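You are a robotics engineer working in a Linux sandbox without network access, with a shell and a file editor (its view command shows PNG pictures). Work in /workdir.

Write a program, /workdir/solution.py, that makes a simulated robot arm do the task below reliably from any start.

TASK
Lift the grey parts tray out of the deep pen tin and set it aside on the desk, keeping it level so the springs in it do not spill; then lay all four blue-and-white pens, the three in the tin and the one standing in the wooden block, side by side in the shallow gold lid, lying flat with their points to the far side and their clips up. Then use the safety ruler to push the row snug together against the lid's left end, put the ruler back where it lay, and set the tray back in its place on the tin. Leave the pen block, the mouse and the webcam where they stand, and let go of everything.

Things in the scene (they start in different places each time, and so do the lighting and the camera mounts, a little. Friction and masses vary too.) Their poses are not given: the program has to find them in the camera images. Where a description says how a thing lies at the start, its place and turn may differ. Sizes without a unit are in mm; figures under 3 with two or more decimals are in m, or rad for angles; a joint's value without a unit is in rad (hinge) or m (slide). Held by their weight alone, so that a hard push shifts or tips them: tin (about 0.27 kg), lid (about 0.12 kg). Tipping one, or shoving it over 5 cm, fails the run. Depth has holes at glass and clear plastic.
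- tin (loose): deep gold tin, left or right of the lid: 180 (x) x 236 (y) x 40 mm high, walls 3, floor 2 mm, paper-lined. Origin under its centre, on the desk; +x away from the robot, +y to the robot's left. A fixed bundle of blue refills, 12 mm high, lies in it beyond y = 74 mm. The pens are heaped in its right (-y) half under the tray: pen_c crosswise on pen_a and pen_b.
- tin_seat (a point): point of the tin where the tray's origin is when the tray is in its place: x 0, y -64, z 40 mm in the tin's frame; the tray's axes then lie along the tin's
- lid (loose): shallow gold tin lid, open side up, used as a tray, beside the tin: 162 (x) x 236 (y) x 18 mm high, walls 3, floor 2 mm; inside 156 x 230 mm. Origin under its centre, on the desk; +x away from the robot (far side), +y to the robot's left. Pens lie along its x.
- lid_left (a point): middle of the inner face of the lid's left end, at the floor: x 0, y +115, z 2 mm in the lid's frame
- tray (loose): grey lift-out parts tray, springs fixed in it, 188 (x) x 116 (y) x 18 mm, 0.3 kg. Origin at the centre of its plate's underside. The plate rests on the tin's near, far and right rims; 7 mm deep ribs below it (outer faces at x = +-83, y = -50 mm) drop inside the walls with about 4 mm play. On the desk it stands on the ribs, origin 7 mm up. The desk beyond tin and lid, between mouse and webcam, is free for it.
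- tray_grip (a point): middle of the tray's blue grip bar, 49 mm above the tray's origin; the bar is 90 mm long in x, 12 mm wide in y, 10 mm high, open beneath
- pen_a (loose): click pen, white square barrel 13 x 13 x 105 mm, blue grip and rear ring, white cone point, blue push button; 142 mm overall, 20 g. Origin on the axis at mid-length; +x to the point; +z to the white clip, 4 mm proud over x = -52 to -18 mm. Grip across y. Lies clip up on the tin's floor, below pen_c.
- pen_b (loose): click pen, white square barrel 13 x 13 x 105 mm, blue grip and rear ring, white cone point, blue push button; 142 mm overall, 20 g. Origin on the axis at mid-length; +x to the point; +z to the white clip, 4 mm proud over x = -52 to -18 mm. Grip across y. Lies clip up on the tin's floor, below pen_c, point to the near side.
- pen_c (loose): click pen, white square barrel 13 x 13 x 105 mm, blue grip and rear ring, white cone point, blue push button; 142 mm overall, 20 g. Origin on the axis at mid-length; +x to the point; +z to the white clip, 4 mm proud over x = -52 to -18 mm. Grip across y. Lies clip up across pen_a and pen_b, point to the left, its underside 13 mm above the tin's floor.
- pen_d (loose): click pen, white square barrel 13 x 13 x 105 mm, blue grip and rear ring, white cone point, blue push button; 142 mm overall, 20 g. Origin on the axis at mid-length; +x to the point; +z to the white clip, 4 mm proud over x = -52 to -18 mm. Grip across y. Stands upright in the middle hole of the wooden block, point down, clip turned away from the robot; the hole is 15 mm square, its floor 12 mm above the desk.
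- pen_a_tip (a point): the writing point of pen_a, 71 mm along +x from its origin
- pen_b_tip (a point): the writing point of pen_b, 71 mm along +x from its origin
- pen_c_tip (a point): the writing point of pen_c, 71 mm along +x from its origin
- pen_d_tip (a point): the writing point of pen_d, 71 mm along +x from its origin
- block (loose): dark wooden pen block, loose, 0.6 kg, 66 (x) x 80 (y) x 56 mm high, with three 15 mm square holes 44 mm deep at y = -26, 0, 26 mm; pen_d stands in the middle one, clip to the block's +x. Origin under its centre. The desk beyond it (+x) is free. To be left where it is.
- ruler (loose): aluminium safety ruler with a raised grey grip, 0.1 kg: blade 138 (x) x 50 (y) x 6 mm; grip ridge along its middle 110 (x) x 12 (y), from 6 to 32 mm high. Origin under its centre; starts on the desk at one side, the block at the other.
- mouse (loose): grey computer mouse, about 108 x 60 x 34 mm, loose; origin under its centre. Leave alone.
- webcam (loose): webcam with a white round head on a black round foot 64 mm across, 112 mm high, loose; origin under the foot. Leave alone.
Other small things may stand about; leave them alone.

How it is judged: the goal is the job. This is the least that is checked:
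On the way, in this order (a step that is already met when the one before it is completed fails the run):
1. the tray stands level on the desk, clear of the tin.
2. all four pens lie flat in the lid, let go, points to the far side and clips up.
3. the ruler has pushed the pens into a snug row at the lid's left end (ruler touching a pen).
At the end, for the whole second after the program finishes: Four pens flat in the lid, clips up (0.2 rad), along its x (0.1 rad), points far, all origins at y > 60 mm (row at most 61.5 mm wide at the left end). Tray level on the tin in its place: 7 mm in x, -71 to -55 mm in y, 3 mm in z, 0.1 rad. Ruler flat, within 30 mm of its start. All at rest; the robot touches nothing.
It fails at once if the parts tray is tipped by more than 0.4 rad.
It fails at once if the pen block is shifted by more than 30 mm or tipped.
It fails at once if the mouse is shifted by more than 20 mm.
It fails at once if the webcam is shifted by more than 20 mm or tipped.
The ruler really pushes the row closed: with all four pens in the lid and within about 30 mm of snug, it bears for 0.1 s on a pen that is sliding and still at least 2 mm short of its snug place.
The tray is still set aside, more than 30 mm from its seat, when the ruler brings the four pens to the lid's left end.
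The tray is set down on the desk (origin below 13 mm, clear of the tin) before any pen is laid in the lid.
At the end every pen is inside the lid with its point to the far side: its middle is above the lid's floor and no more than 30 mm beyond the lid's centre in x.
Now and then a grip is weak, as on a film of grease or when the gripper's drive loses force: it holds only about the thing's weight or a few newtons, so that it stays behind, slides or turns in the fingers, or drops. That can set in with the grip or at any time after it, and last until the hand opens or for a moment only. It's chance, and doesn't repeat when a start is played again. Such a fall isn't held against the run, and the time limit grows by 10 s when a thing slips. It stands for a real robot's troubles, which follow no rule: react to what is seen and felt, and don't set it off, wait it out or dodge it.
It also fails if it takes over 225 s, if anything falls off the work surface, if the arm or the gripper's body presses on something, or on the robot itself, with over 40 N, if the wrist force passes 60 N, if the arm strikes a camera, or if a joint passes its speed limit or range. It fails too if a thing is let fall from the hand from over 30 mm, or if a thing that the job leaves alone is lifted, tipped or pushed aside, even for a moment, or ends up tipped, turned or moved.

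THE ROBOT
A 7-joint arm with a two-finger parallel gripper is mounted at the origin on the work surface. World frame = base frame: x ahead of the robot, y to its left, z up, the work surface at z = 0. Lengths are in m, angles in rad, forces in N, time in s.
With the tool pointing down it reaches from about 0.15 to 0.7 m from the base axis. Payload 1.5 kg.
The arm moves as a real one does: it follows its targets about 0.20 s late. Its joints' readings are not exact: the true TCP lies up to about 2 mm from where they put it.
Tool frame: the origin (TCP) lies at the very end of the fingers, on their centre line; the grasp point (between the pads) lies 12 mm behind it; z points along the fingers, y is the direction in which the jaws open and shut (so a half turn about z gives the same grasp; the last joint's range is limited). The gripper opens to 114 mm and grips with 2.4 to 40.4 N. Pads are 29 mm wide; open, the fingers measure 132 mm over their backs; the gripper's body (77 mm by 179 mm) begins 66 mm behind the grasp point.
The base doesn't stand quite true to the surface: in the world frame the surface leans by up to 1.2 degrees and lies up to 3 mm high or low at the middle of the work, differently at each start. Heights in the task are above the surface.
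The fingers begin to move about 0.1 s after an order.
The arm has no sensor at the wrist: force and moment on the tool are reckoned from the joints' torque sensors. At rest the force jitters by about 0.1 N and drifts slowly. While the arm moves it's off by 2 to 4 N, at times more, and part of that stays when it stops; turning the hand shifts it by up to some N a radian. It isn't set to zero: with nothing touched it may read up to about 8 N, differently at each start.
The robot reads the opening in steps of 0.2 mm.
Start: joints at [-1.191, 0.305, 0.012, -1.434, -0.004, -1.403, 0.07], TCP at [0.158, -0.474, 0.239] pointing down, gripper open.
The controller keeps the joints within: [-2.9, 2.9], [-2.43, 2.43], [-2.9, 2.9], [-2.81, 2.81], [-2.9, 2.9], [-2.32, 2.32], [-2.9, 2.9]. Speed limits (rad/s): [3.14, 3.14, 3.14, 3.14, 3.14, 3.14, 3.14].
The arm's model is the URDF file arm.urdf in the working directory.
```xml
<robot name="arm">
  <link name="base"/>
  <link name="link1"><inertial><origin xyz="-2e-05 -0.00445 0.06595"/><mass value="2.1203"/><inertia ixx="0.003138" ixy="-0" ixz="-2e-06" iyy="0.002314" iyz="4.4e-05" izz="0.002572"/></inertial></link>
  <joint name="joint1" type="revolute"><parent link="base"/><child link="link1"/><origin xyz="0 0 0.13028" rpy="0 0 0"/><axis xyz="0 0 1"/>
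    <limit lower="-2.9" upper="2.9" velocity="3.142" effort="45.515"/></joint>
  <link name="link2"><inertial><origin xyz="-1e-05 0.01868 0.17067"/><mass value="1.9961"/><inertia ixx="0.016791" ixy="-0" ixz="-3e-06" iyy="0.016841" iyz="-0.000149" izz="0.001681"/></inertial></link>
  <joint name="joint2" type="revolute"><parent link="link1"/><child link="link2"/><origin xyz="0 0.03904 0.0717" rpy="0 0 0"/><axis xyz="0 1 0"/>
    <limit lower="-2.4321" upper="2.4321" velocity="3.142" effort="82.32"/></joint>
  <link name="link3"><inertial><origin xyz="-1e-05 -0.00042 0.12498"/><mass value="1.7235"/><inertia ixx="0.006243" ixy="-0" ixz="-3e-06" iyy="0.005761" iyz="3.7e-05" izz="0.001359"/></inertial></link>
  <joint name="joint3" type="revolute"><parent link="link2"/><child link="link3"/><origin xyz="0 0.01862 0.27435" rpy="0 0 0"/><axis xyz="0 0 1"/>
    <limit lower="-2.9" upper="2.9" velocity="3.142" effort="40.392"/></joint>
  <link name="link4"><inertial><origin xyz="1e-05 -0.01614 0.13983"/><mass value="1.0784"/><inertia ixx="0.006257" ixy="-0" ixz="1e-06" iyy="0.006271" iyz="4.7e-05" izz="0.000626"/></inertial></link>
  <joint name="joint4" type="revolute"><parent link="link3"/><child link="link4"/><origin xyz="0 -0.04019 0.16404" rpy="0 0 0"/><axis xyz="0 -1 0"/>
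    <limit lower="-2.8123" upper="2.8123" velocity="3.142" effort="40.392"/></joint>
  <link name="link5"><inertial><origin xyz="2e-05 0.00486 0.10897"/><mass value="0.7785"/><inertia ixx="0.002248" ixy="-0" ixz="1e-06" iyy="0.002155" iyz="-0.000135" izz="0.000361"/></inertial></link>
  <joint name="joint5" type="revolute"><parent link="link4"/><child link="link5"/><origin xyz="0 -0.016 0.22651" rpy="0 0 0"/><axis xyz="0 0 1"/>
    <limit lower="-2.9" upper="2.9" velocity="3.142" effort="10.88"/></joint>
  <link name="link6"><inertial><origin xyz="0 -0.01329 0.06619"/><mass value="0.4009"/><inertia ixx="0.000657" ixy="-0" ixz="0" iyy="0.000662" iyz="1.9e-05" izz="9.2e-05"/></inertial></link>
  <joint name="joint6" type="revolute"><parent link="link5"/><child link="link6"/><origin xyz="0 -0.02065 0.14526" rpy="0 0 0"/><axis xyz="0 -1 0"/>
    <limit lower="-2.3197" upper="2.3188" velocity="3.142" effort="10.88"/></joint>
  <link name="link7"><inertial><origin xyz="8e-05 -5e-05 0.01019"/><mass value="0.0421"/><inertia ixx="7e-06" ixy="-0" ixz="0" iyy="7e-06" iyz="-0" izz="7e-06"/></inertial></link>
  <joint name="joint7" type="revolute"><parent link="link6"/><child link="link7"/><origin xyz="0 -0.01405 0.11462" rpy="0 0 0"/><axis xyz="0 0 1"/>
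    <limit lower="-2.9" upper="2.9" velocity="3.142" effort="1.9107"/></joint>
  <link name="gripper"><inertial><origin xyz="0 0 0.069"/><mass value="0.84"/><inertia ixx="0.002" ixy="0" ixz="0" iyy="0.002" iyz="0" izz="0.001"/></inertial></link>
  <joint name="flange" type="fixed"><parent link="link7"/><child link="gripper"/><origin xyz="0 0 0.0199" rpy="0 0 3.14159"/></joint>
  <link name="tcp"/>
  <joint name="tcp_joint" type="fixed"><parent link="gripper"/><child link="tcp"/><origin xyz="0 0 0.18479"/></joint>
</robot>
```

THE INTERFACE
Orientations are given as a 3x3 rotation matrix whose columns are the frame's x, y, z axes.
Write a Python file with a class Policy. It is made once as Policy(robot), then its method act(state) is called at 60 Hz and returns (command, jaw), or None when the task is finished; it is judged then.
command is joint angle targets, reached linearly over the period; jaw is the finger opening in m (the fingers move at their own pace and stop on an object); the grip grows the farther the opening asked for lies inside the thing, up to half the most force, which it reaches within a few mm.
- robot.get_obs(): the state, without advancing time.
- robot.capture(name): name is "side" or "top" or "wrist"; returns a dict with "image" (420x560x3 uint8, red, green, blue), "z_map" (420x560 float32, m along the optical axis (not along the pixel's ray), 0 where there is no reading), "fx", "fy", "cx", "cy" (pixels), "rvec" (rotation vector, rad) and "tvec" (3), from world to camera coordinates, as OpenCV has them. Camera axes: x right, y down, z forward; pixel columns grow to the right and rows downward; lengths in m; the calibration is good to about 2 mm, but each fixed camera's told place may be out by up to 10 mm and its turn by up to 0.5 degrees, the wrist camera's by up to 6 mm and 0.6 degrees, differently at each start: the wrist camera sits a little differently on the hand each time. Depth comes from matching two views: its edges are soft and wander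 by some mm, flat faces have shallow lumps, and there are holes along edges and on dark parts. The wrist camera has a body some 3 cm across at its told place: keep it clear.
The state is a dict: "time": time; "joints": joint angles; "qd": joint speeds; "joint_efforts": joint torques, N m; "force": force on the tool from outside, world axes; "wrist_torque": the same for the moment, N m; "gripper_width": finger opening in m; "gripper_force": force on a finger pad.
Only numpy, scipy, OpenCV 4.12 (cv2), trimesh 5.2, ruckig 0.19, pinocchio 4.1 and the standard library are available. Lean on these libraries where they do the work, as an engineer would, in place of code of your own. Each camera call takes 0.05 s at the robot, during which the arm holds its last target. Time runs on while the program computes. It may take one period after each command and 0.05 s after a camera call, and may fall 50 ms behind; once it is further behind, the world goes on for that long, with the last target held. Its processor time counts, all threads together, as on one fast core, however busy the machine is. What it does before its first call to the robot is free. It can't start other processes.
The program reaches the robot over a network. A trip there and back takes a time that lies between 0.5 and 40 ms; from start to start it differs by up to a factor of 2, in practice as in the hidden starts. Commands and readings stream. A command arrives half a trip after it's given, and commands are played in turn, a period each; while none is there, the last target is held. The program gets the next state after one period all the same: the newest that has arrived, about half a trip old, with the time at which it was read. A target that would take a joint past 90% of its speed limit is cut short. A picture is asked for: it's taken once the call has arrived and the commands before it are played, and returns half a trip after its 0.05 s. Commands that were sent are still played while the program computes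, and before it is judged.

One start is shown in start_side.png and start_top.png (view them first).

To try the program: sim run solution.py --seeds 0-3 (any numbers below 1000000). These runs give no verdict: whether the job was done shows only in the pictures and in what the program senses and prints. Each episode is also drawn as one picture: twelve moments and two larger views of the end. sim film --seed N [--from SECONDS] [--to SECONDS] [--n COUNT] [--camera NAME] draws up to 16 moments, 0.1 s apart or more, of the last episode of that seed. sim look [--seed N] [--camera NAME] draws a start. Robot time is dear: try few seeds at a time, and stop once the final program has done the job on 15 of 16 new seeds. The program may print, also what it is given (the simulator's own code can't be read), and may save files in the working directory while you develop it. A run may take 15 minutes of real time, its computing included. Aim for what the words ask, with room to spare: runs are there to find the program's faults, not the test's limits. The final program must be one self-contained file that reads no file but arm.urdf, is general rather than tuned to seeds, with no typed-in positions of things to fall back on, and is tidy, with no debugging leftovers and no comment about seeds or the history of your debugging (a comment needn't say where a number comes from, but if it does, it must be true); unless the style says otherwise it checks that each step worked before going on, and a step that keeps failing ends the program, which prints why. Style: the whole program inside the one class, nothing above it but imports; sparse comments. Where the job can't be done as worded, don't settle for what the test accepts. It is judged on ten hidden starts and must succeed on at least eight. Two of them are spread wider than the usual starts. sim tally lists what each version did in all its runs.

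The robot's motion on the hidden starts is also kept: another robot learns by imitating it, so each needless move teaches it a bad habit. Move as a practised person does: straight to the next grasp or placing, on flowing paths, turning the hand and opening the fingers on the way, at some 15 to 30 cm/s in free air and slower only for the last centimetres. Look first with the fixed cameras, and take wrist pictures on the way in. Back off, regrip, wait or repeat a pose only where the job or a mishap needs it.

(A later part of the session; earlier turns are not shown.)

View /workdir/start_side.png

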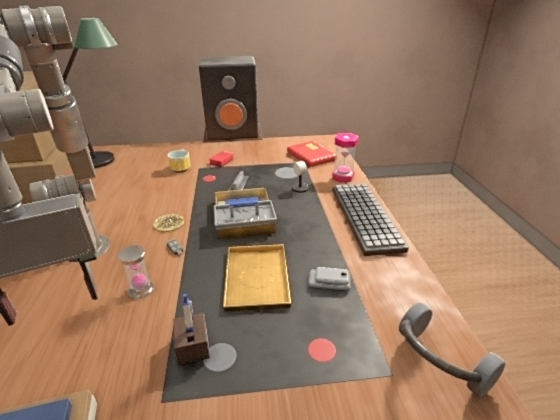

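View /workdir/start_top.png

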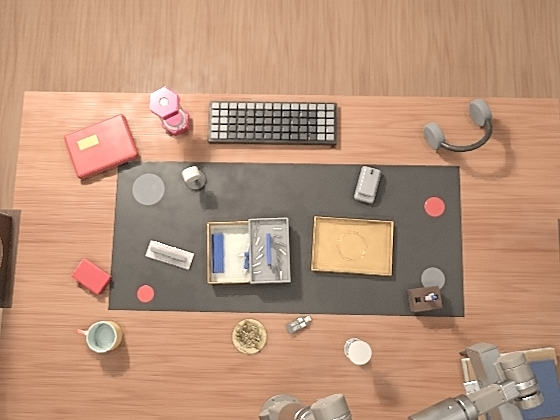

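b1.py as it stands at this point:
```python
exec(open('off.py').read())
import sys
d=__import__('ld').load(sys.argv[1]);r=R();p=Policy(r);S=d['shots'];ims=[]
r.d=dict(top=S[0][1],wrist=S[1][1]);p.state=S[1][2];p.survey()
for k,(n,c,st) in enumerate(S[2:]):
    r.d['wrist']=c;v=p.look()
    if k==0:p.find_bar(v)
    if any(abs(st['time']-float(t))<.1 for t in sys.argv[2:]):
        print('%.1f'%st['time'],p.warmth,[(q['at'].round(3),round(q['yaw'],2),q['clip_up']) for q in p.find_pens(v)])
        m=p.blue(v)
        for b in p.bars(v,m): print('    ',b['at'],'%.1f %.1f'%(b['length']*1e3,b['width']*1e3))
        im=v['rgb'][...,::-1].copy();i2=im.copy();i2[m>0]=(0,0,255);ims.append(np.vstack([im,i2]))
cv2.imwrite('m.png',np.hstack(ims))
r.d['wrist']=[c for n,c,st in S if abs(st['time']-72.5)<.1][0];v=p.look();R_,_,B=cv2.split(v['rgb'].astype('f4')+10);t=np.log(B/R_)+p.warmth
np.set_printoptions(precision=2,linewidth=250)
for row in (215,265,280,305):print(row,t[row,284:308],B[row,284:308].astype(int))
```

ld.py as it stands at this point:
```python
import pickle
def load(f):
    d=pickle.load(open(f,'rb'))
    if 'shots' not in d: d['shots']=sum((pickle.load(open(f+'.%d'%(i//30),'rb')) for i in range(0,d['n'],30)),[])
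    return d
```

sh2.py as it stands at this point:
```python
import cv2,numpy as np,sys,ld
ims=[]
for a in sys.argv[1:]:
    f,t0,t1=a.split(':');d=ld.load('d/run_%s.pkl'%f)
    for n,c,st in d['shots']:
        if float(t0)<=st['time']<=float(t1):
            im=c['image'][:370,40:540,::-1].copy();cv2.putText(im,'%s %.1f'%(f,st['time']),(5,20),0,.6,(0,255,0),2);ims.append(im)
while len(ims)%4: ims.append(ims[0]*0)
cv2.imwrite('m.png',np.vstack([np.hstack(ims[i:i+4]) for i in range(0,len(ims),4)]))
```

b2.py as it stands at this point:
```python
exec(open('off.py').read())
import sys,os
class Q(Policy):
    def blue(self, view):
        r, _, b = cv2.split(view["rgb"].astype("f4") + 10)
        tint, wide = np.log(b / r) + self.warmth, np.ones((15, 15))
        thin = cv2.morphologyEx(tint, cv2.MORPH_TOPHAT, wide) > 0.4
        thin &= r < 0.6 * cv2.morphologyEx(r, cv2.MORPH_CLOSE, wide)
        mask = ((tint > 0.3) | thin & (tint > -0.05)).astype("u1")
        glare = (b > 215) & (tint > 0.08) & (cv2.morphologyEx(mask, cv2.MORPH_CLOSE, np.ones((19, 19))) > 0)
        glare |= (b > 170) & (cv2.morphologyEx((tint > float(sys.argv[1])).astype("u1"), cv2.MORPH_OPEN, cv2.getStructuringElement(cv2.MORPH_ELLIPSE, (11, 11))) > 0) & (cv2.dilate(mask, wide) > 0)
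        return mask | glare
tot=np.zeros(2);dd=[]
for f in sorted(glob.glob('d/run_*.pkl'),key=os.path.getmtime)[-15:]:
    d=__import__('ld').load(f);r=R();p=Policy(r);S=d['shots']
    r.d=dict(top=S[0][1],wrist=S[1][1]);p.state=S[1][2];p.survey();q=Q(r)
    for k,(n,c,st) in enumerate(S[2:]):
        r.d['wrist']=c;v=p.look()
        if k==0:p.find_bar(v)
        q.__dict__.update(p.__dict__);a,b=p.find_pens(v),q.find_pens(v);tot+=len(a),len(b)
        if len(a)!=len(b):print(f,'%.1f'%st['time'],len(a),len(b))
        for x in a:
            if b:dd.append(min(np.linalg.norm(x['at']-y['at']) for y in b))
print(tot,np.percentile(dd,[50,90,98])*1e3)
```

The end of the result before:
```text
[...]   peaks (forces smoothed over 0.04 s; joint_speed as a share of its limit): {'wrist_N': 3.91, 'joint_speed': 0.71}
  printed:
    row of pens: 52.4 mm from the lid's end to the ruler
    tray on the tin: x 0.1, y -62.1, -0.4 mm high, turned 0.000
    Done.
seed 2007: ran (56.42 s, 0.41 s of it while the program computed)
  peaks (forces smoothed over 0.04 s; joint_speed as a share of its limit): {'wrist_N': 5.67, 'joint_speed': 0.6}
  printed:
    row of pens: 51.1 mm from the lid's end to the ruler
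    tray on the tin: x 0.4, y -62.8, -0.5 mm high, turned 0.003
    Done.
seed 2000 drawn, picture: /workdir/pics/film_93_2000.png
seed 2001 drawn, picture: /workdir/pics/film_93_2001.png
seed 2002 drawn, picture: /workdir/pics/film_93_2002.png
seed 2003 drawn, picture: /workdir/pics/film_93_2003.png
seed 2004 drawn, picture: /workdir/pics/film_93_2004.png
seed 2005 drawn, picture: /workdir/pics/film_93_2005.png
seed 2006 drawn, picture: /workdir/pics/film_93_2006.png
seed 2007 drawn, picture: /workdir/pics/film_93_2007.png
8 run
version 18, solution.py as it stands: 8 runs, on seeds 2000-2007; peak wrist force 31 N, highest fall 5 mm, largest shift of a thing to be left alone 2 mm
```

```bash
cd /workdir && sed -n 1,16p f2.txt; sim film --seed 2000 --from 10 --to 22 --n 16 --camera wrist; sim film --seed 2000 --from 22 --to 70 --n 16 --camera wrist
```

View /workdir/pics/film_93_2000.png

View /workdir/pics/part_4_2000.png

View /workdir/pics/part_5_2000.png

```text
seed 2000: ran (89.11 s, 0.31 s of it while the program computed)
  peaks (forces smoothed over 0.04 s; joint_speed as a share of its limit): {'wrist_N': 30.64, 'joint_speed': 0.8}
  printed:
      8.0 s  setting the tray aside: ok
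     19.0 s  laying a pen: the pen does not lie as it should
     30.2 s  laying a pen: the pen does not lie as it should
     46.8 s  laying a pen: the pen does not lie as it should
     59.9 s  laying a pen: ok
     62.1 s  laying a pen: the pen is not in sight
     64.6 s  rolling a pen over
     68.1 s  laying a pen: the pen is not in sight
     71.4 s  laying a pen: the pen is not in sight
    Stopped: a pen is nowhere to be seen
seed 2001: ran (56.46 s, 0.49 s of it while the program computed)
  peaks (forces smoothed over 0.04 s; joint_speed as a share of its limit): {'wrist_N': 4.75, 'joint_speed': 0.58}
  printed:
picture: /workdir/pics/part_4_2000.png
picture: /workdir/pics/part_5_2000.png
```

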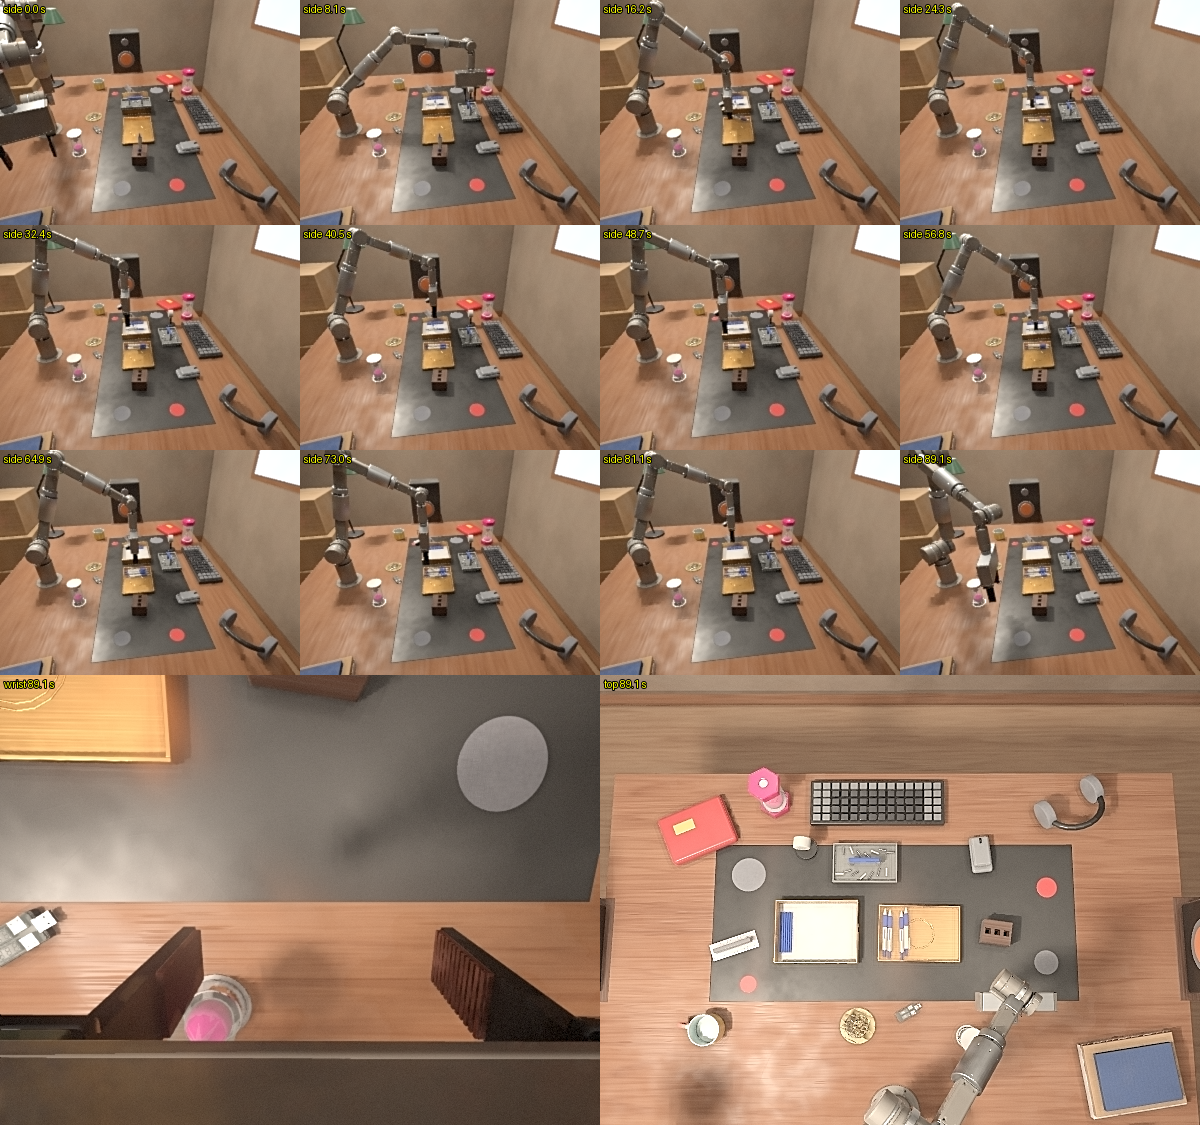

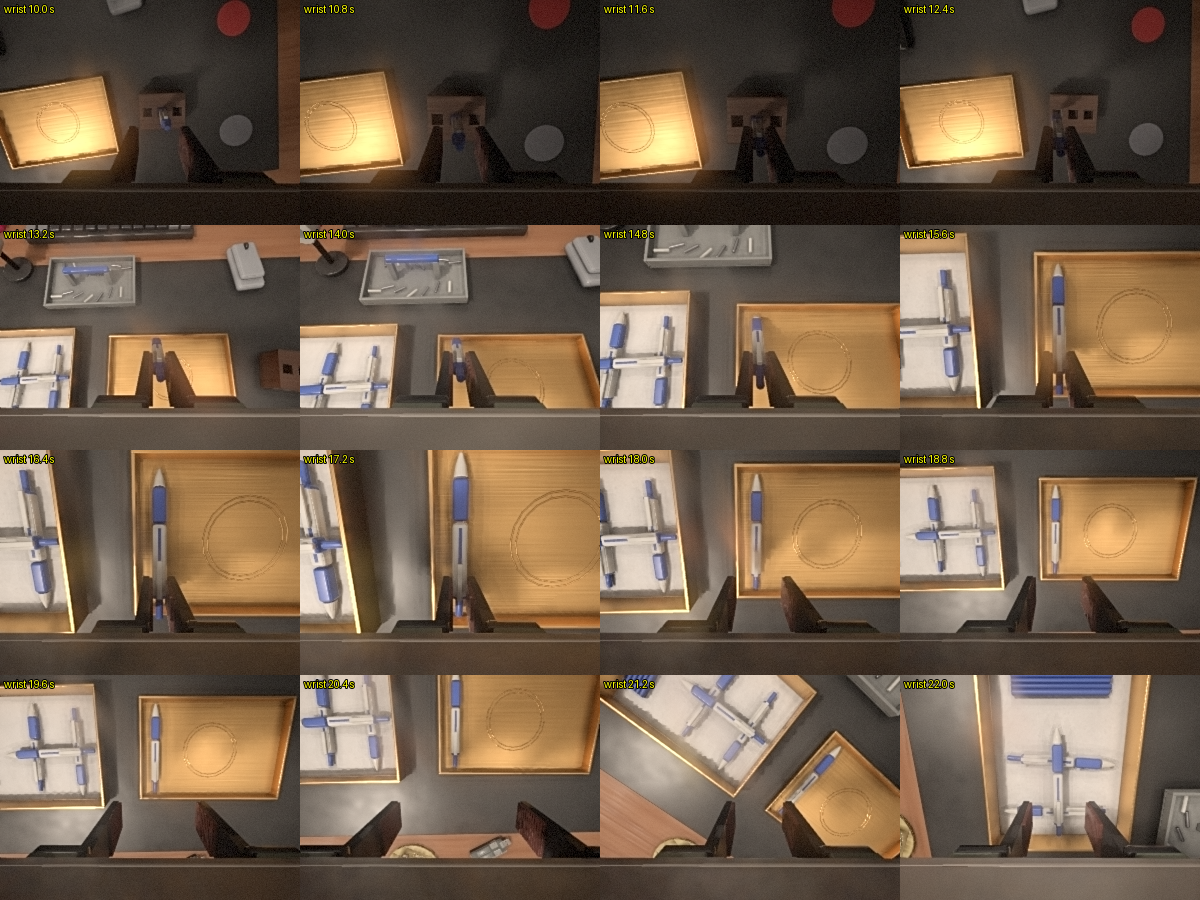

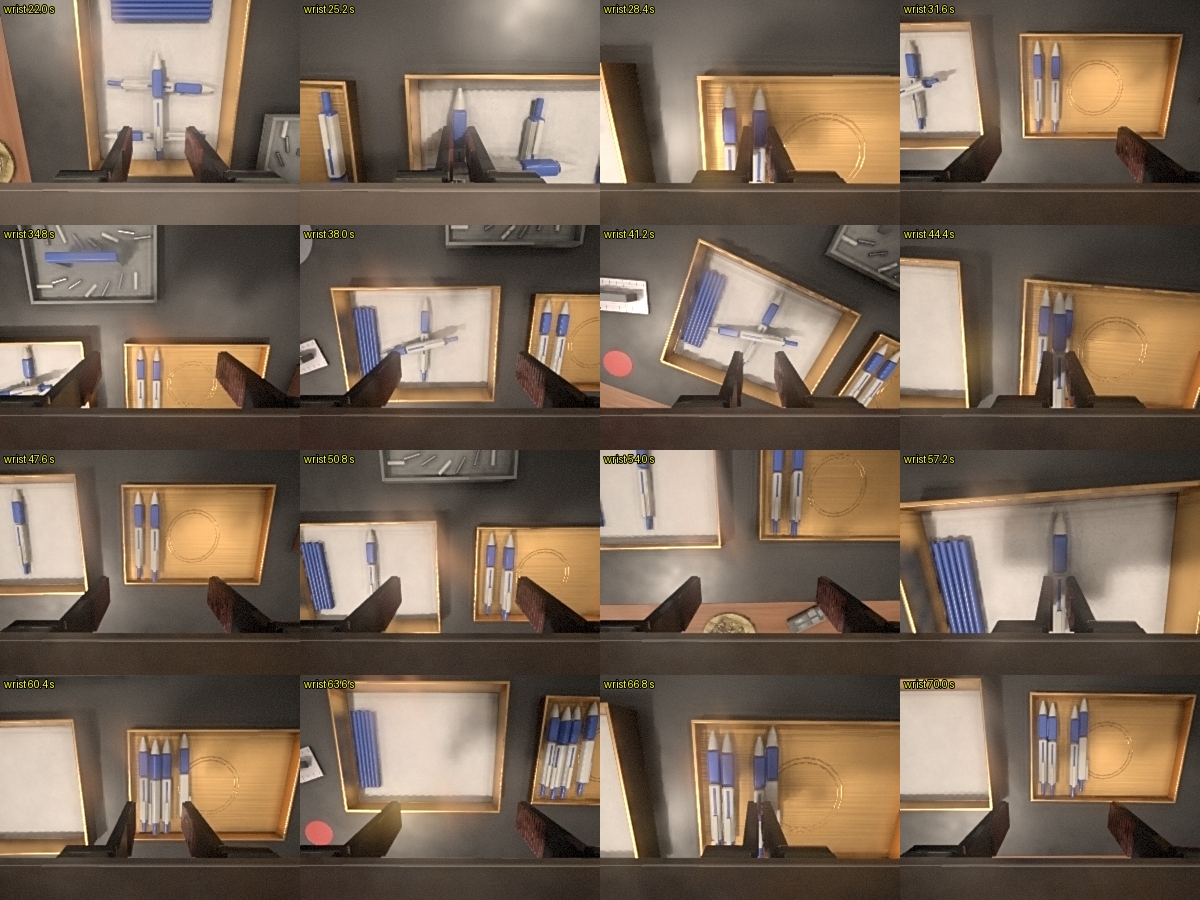

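```bash
cd /workdir && cat > x1.py <<'E'

_Q=Policy
class Policy(_Q):
    def run(s):
        s.survey()
        yield from s.attempt("t", s.set_tray_aside)
        try: yield from s.attempt("p", s.lay_next_pen,2)
        except s.GiveUp: pass
E
python3 mk.py x1.py; sim run dev.py --seeds 2000 | cut -c1-220; sed -i '/^r.d\[.wrist.\]=\[c for/,$d' b1.py; ls -t d | head -2
```

```text
seed 2000: ran (32.02 s, 0.55 s of it while the program computed)
  peaks (forces smoothed over 0.04 s; joint_speed as a share of its limit): {'wrist_N': 4.66, 'joint_speed': 0.8}
  printed:
    DBG 0.0 travel [ 0.506  0.165  0.115  0.     0.     0.    -0.   ]
    DBG 5.0 travel [ 0.701  0.087  0.07  -1.571  0.     0.    -0.   ]
      8.2 s  t: ok
    DBG 8.2 travel [ 0.488 -0.295  0.172 -0.12   0.     0.     0.   ]
    DBG 11.6 travel [ 0.5    0.012  0.125  0.    -0.621  0.    -0.   ]
    DBG inhand -0.0466 0.33
    DBG 18.2 pens [((-6, 222, 9), -3.13, 1, 'COV')]
    LOOK AGAIN 18.2
    DBG 19.2 pens [((0, 292, 9), -0.04, 1, 'COV')]
     19.2 s  p: the pen does not lie as it should
    SEARCH 19.5
    DBG 19.5 travel [ 0.393  0.022  0.13  -0.017  0.     0.    -0.   ]
    DBG 20.6 pens [((1, 292, 9), -0.04, 1, 'COV'), ((0, 93, 9), 0.01, 1, '')]
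    DBG 20.6 travel [0.495 0.17  0.06  1.575 0.    0.    0.   ]
    DBG 21.9 pens [((-4, 220, 8), -3.13, 1, 'COV')]
    LOOK AGAIN 21.9
    DBG 23.0 pens [((-4, 219, 8), -3.12, 1, 'COV')]
    DBG 25.1 travel [ 0.514 -0.008  0.04  -0.017 -0.     0.    -0.   ]
    DBG inhand 0.0200 0.00
    DBG 27.6 pens []
    DBG 29.4 pens []
    LOOK AGAIN 29.4
    DBG 30.4 pens [((-1, 291, 8), -0.04, 1, 'COV')]
     30.4 s  p: the pen does not lie as it should
    saved d/run_506_165.pkl
seed 2000 drawn, picture: /workdir/pics/film_94_2000.png
1 run
run_506_165.pkl
run_506_165.pkl.0
```

```bash
cd /workdir && python3 b1.py d/run_506_165.pkl 18.2 19.2 21.9 29.4 | cut -c1-150
```

View /workdir/m.png

```text
18.2 0.1552487410735311 [(array([0.491, 0.149, 0.009]), np.float64(3.13), np.True_)]
     [0.554 0.148 0.009] 16.1 6.0
     [0.53  0.019 0.01 ] 32.6 11.1
     [0.496 0.128 0.021] 18.3 5.5
     [0.456 0.149 0.01 ] 33.1 12.7
     [0.437 0.222 0.008] 20.4 7.6
19.2 0.1532398553987273 [(array([0.498, 0.218, 0.009]), np.float64(-0.05), np.True_)]
     [0.534 0.217 0.009] 32.3 15.7
     [0.53  0.019 0.009] 32.8 11.2
     [0.492 0.224 0.022] 33.9 13.3
     [0.467 0.149 0.012] 8.5 6.8
     [0.438 0.222 0.008] 13.2 5.2
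21.9 0.14937160399953733 [(array([0.493, 0.147, 0.008]), np.float64(3.13), np.True_)]
     [0.501 0.307 0.007] 111.4 21.2
     [0.494 0.221 0.022] 32.3 12.8
     [0.536 0.214 0.009] 33.4 12.5
     [0.556 0.146 0.007] 15.8 5.2
     [0.457 0.147 0.009] 31.4 10.8
29.4 0.14749077161428203 []
     [0.527 0.02  0.012] 28.4 8.3
     [0.509 0.17  0.034] 13.0 6.1
     [0.429 0.02  0.008] 13.2 5.6
     [ 0.427 -0.007  0.008] 9.6 4.6
```

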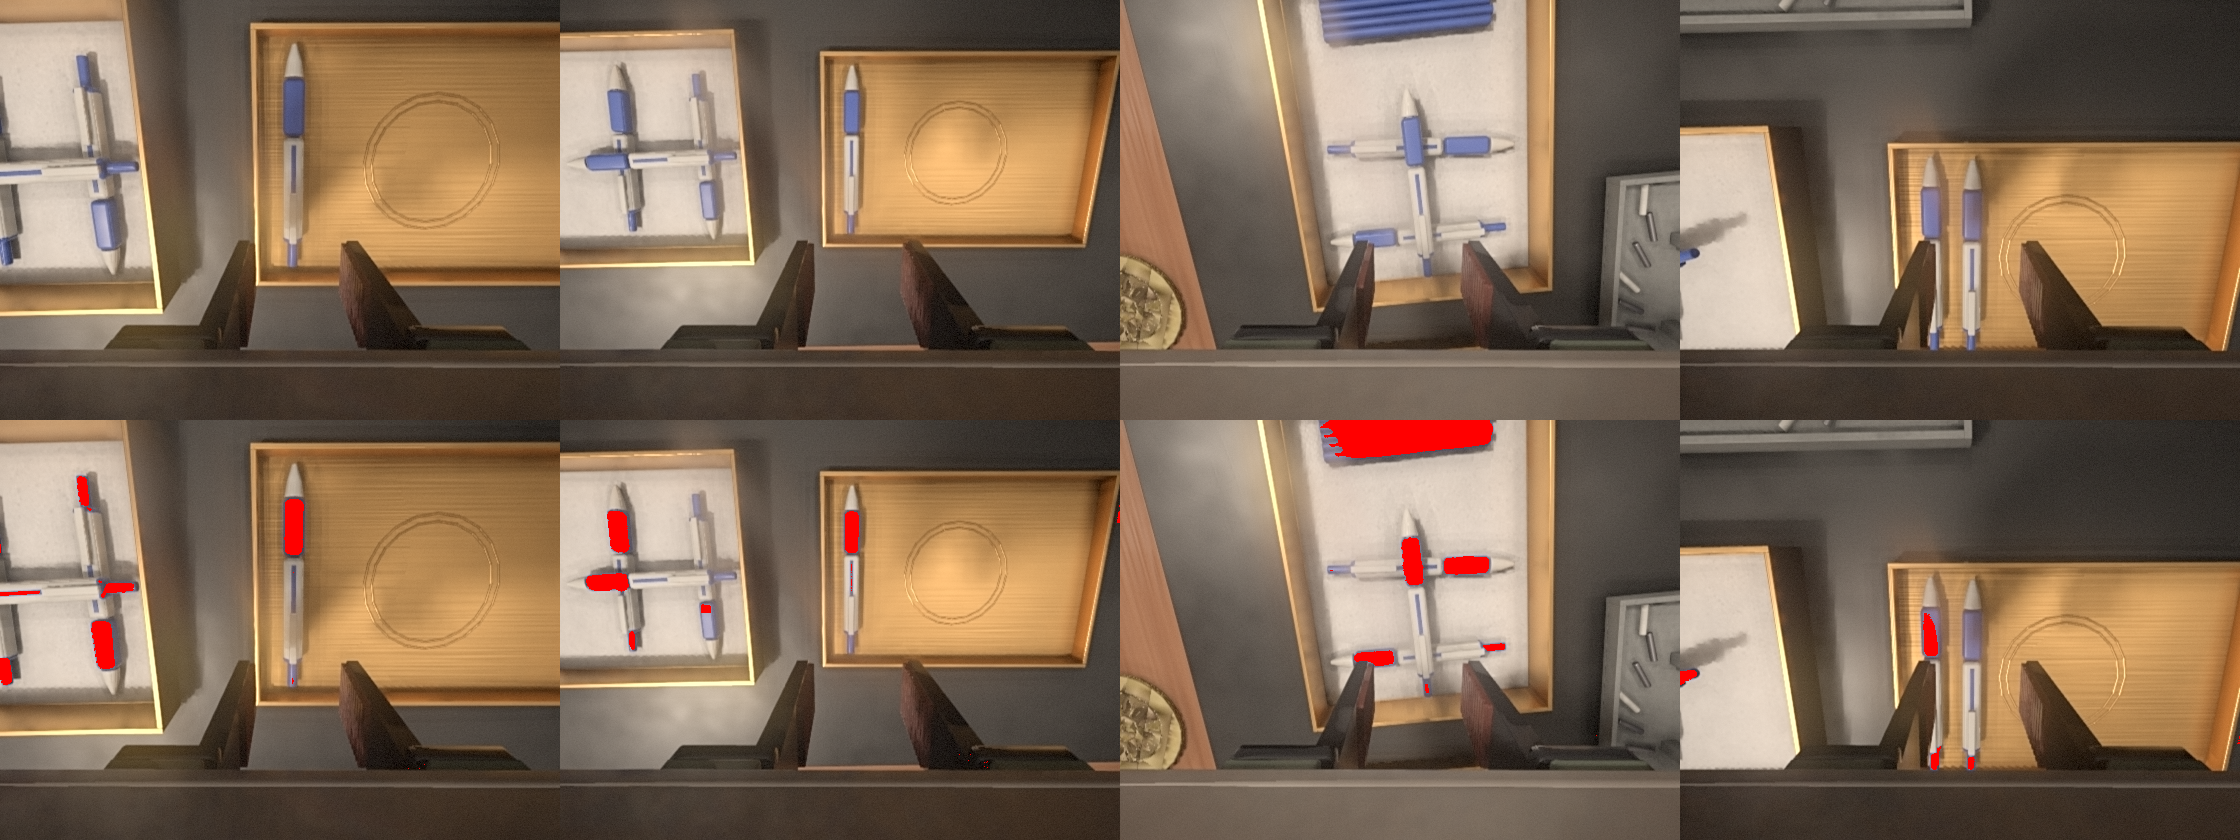

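```bash
cd /workdir && cat > c1.py <<'E'
exec(open('off.py').read())
import ld
rows=[]
for f,ts in (('506_165',(19.2,21.9,29.4)),('603_-192',(72.5,)),('545_197',(34.4,))):
  d=ld.load('d/run_%s.pkl'%f)
  for n,c,st in d['shots']:
    if n=='wrist' and any(abs(st['time']-t)<.1 for t in ts):
        r,g,b=cv2.split(c['image'].astype('f4')+10)
        cm=lambda x:cv2.applyColorMap(np.clip(128+x*128,0,255).astype('u1'),cv2.COLORMAP_JET)
        rows.append(np.hstack([c['image'][...,::-1],cm(np.log(b/r)/.4),cm(np.log(b/g)/.25),cm(np.log(b*r/g/g)/.25)])[20:360])
cv2.imwrite('m.png',np.vstack(rows))
E
python3 c1.py
```

View /workdir/m.png

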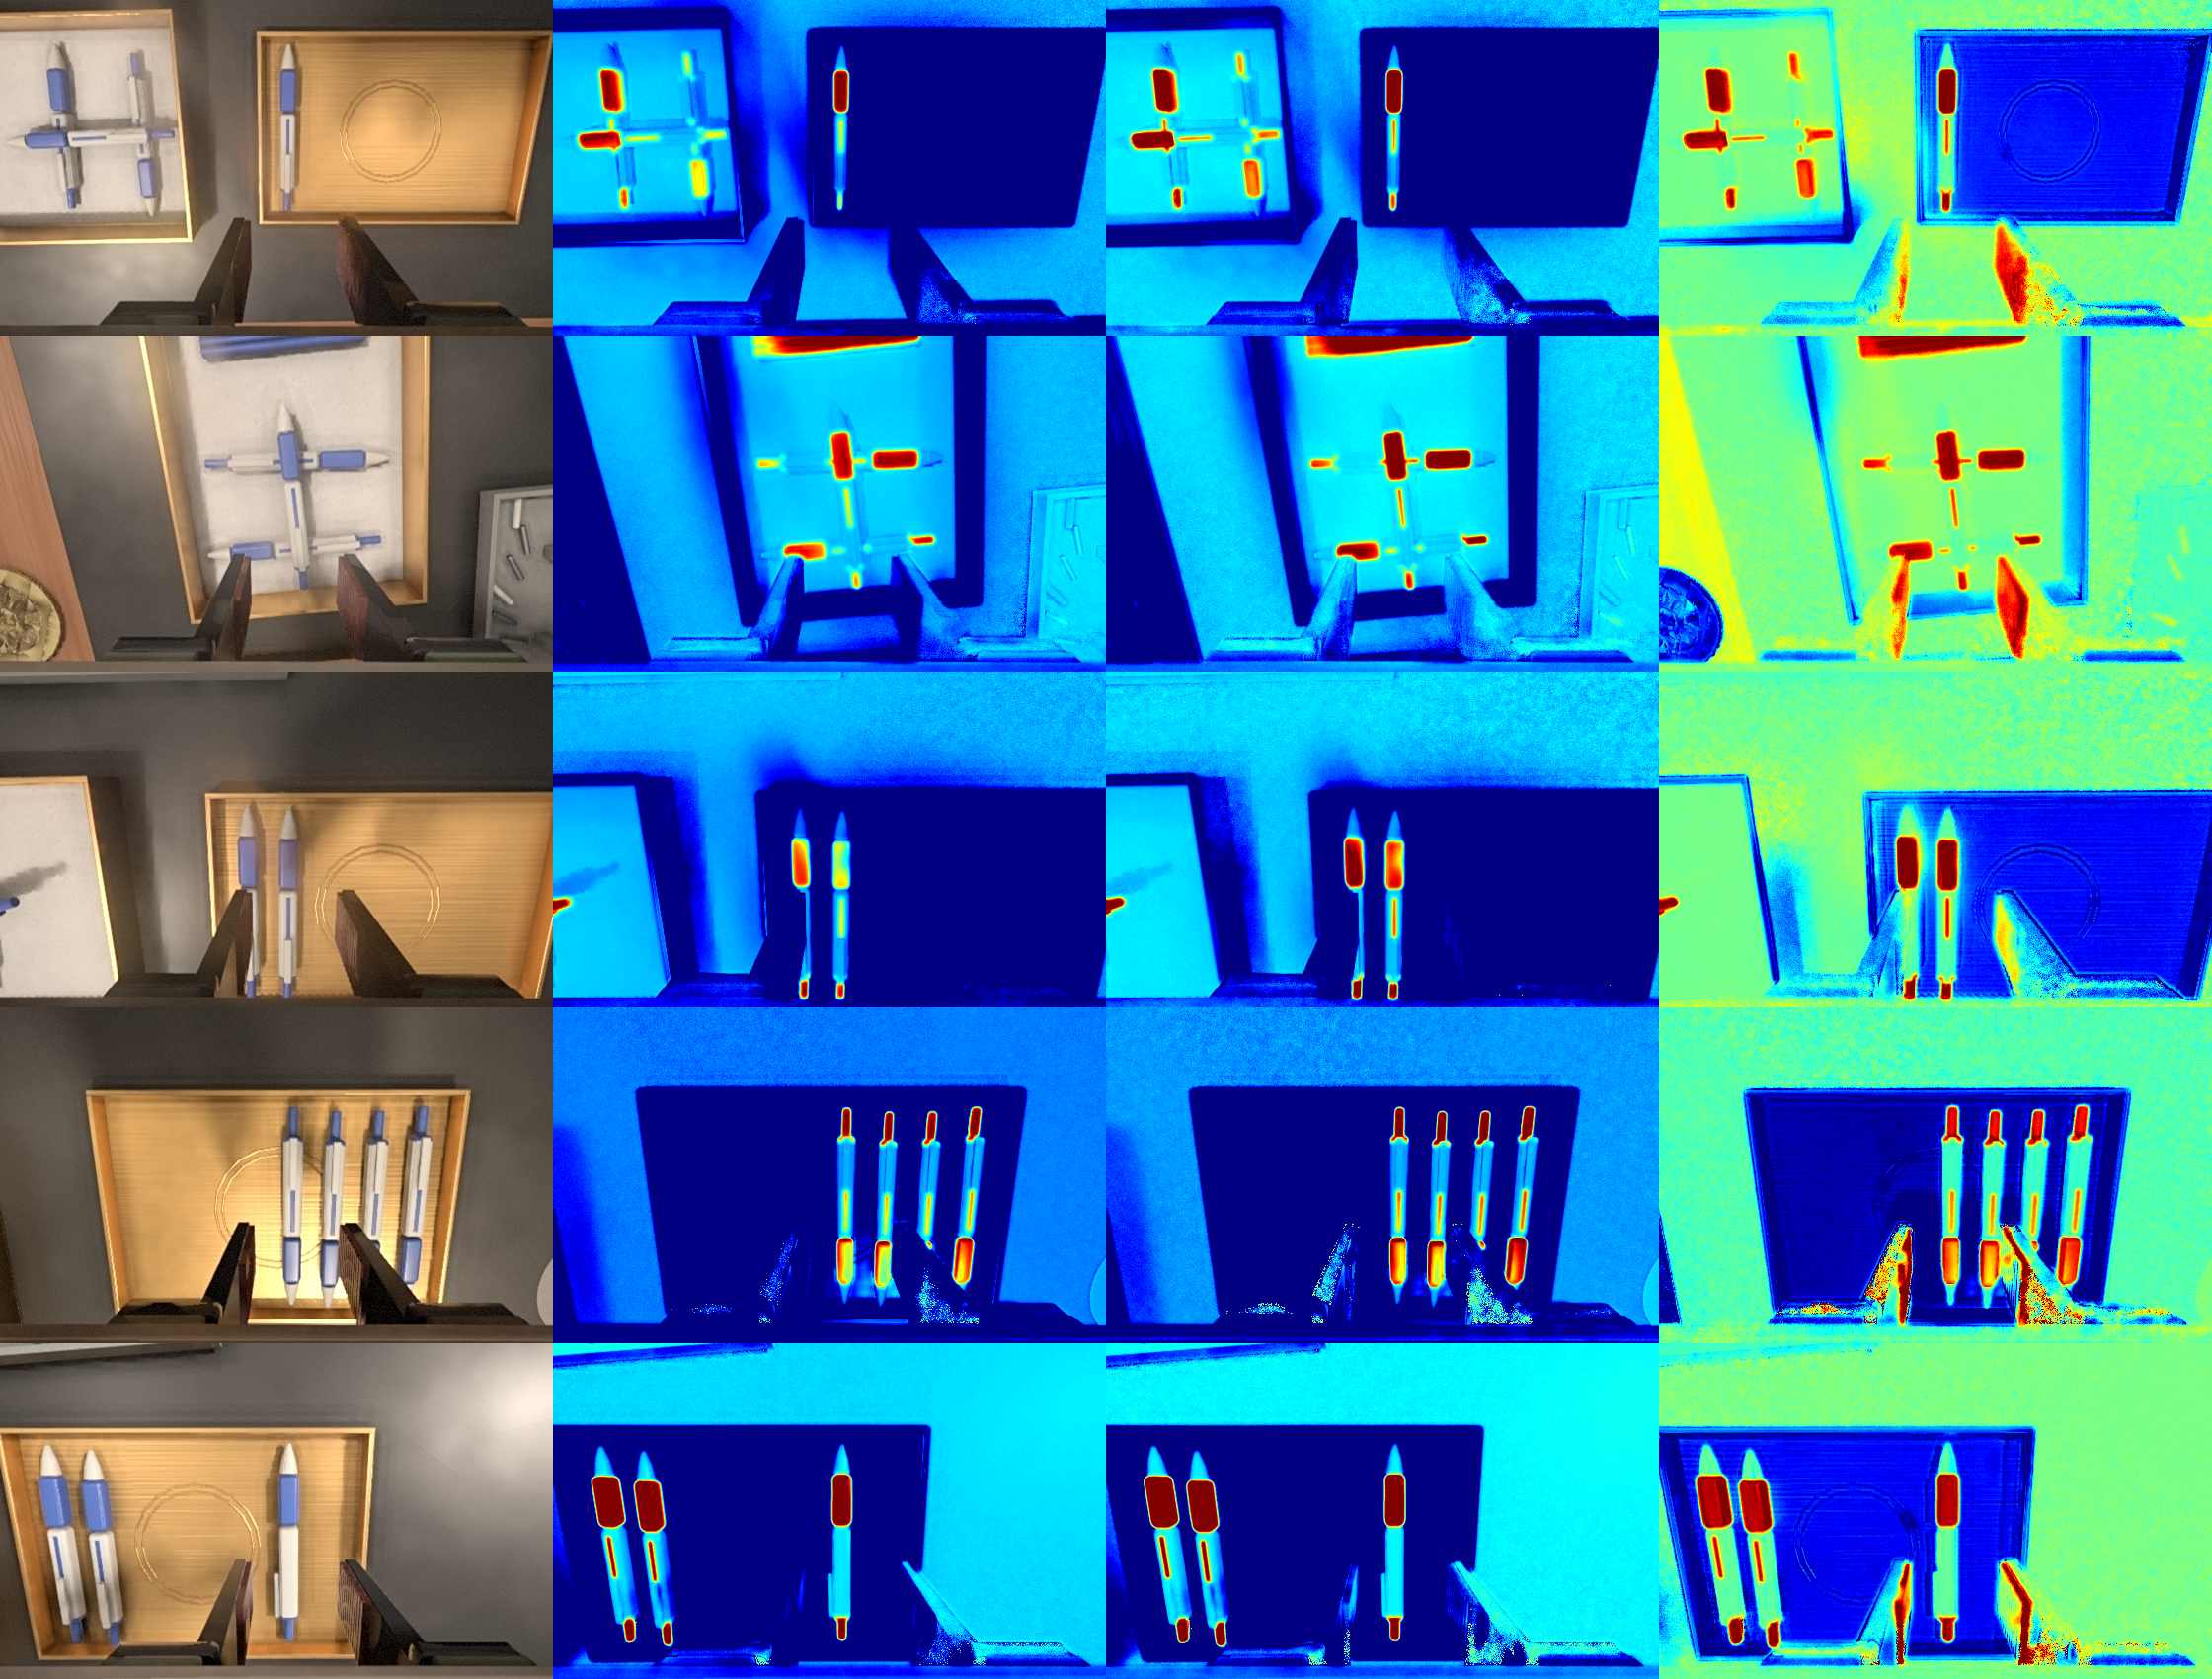

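```bash
cd /workdir && cat > b2.py <<'E'
exec(open('off.py').read())
import sys,os,itertools
class Q(Policy):
    def blue(self, view):
        lo,rel,k,gate=self.par
        r, g, b = cv2.split(np.log(view["rgb"].astype("f4") + 10))
        tint = (b + r - 2 * g) * (b - g > gate)
        tint = cv2.medianBlur(tint,3)
        return (tint > np.maximum(lo, rel * cv2.dilate(tint, np.ones((k, k))))).astype("u1")
pars=[(.08,.4,7,-.02),(.08,.5,7,-.02),(.08,.5,11,-.02),(.1,.5,7,-.02),(.06,.5,7,-.02),(.08,.6,7,-.02),(.08,.5,7,.02),(.08,.5,7,-.06)]
st_={q:dict(n=0,lost=[],new=[],d=[],clip=0) for q in pars};N=0
for f in sorted(glob.glob('d/run_*.pkl'),key=os.path.getmtime)[-21:]:
    d=__import__('ld').load(f);r=R();p=Policy(r);S=d['shots']
    r.d=dict(top=S[0][1],wrist=S[1][1]);p.state=S[1][2];p.survey();q=Q(r)
    for k,(n,c,st) in enumerate(S[2:]):
        if n!='wrist':continue
        r.d['wrist']=c;v=p.look()
        if k==0:p.find_bar(v)
        q.__dict__.update(p.__dict__);a=p.find_pens(v);N+=len(a)
        for par in pars:
            q.par=par;b=q.find_pens(v);s=st_[par];s['n']+=len(b)
            for x in a:
                y=min(b,key=lambda y:np.linalg.norm(x['at']-y['at']),default=None)
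                if y is None or np.linalg.norm(x['at']-y['at'])>.006:s['lost'].append('%s:%.1f'%(f[6:-4],st['time']))
                else:s['d'].append(np.r_[(y['at']-x['at'])@p.pen_frame(x),p.wrap(y['yaw']-x['yaw'])]*1e3);s['clip']+=x['clip_up']!=y['clip_up']
print(N)
for par,s in st_.items():print(par,s['n'],'lost',len(s['lost']),'clip',s['clip'],np.mean(s['d'],0).round(2),np.std(s['d'],0).round(2),s['lost'][:12])
E
python3 b2.py
```

```text
634
(0.08, 0.4, 7, -0.02) 622 lost 51 clip 0 [-0.01 -0.03 -0.2  -1.16] [ 0.36  0.39  0.38 10.1 ] ['506_-157:47.6', '494_3:41.0', '494_3:66.3', '494_3:66.3', '494_3:66.3', '494_3:72.6', '494_3:72.6', '494_3:73.4', '494_3:73.4', '494_3:73.4', '494_3:76.7', '494_3:76.7']
(0.08, 0.5, 7, -0.02) 624 lost 49 clip 0 [-0.   -0.02 -0.13 -1.23] [0.35 0.38 0.32 9.86] ['506_-157:47.6', '494_3:37.3', '494_3:41.0', '494_3:66.3', '494_3:66.3', '494_3:66.3', '494_3:72.6', '494_3:72.6', '494_3:73.4', '494_3:73.4', '494_3:73.4', '494_3:76.7']
(0.08, 0.5, 11, -0.02) 621 lost 50 clip 0 [ 0.   -0.04 -0.13 -0.55] [ 0.34  0.49  0.3  13.36] ['506_-157:47.6', '494_3:37.3', '494_3:41.0', '494_3:66.3', '494_3:66.3', '494_3:66.3', '494_3:72.6', '494_3:73.4', '494_3:73.4', '494_3:73.4', '494_3:76.7', '494_3:76.7']
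(0.1, 0.5, 7, -0.02) 624 lost 48 clip 0 [-0.01 -0.02 -0.13 -1.2 ] [0.35 0.38 0.32 9.84] ['506_-157:47.6', '494_3:37.3', '494_3:66.3', '494_3:66.3', '494_3:66.3', '494_3:72.6', '494_3:72.6', '494_3:73.4', '494_3:73.4', '494_3:73.4', '494_3:76.7', '494_3:76.7']
(0.06, 0.5, 7, -0.02) 624 lost 49 clip 0 [-0.   -0.02 -0.13 -1.24] [0.36 0.38 0.32 9.87] ['506_-157:47.6', '494_3:37.3', '494_3:41.0', '494_3:66.3', '494_3:66.3', '494_3:66.3', '494_3:72.6', '494_3:72.6', '494_3:73.4', '494_3:73.4', '494_3:73.4', '494_3:76.7']
(0.08, 0.6, 7, -0.02) 627 lost 46 clip 0 [ 0.   -0.03 -0.1  -0.25] [0.32 0.36 0.28 9.65] ['506_-157:47.6', '494_3:37.3', '494_3:41.0', '494_3:61.9', '494_3:66.3', '494_3:66.3', '494_3:66.3', '494_3:72.6', '494_3:73.4', '494_3:73.4', '494_3:73.4', '494_3:76.7']
(0.08, 0.5, 7, 0.02) 635 lost 37 clip 0 [-0.   -0.04 -0.12 -0.52] [0.35 0.3  0.31 7.5 ] ['506_-157:47.6', '494_3:66.3', '494_3:66.3', '494_3:66.3', '494_3:73.4', '474_-255:34.1', '474_-255:48.9', '479_24:60.1', '479_24:60.1', '479_24:73.6', '515_27:25.5', '515_27:37.4']
(0.08, 0.5, 7, -0.06) 617 lost 52 clip 0 [-0.   -0.02 -0.15 -1.08] [0.36 0.34 0.34 8.85] ['506_-157:47.6', '494_3:18.6', '494_3:37.3', '494_3:66.3', '494_3:66.3', '494_3:66.3', '494_3:72.6', '494_3:72.6', '494_3:72.6', '494_3:73.4', '494_3:73.4', '494_3:73.4']
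```

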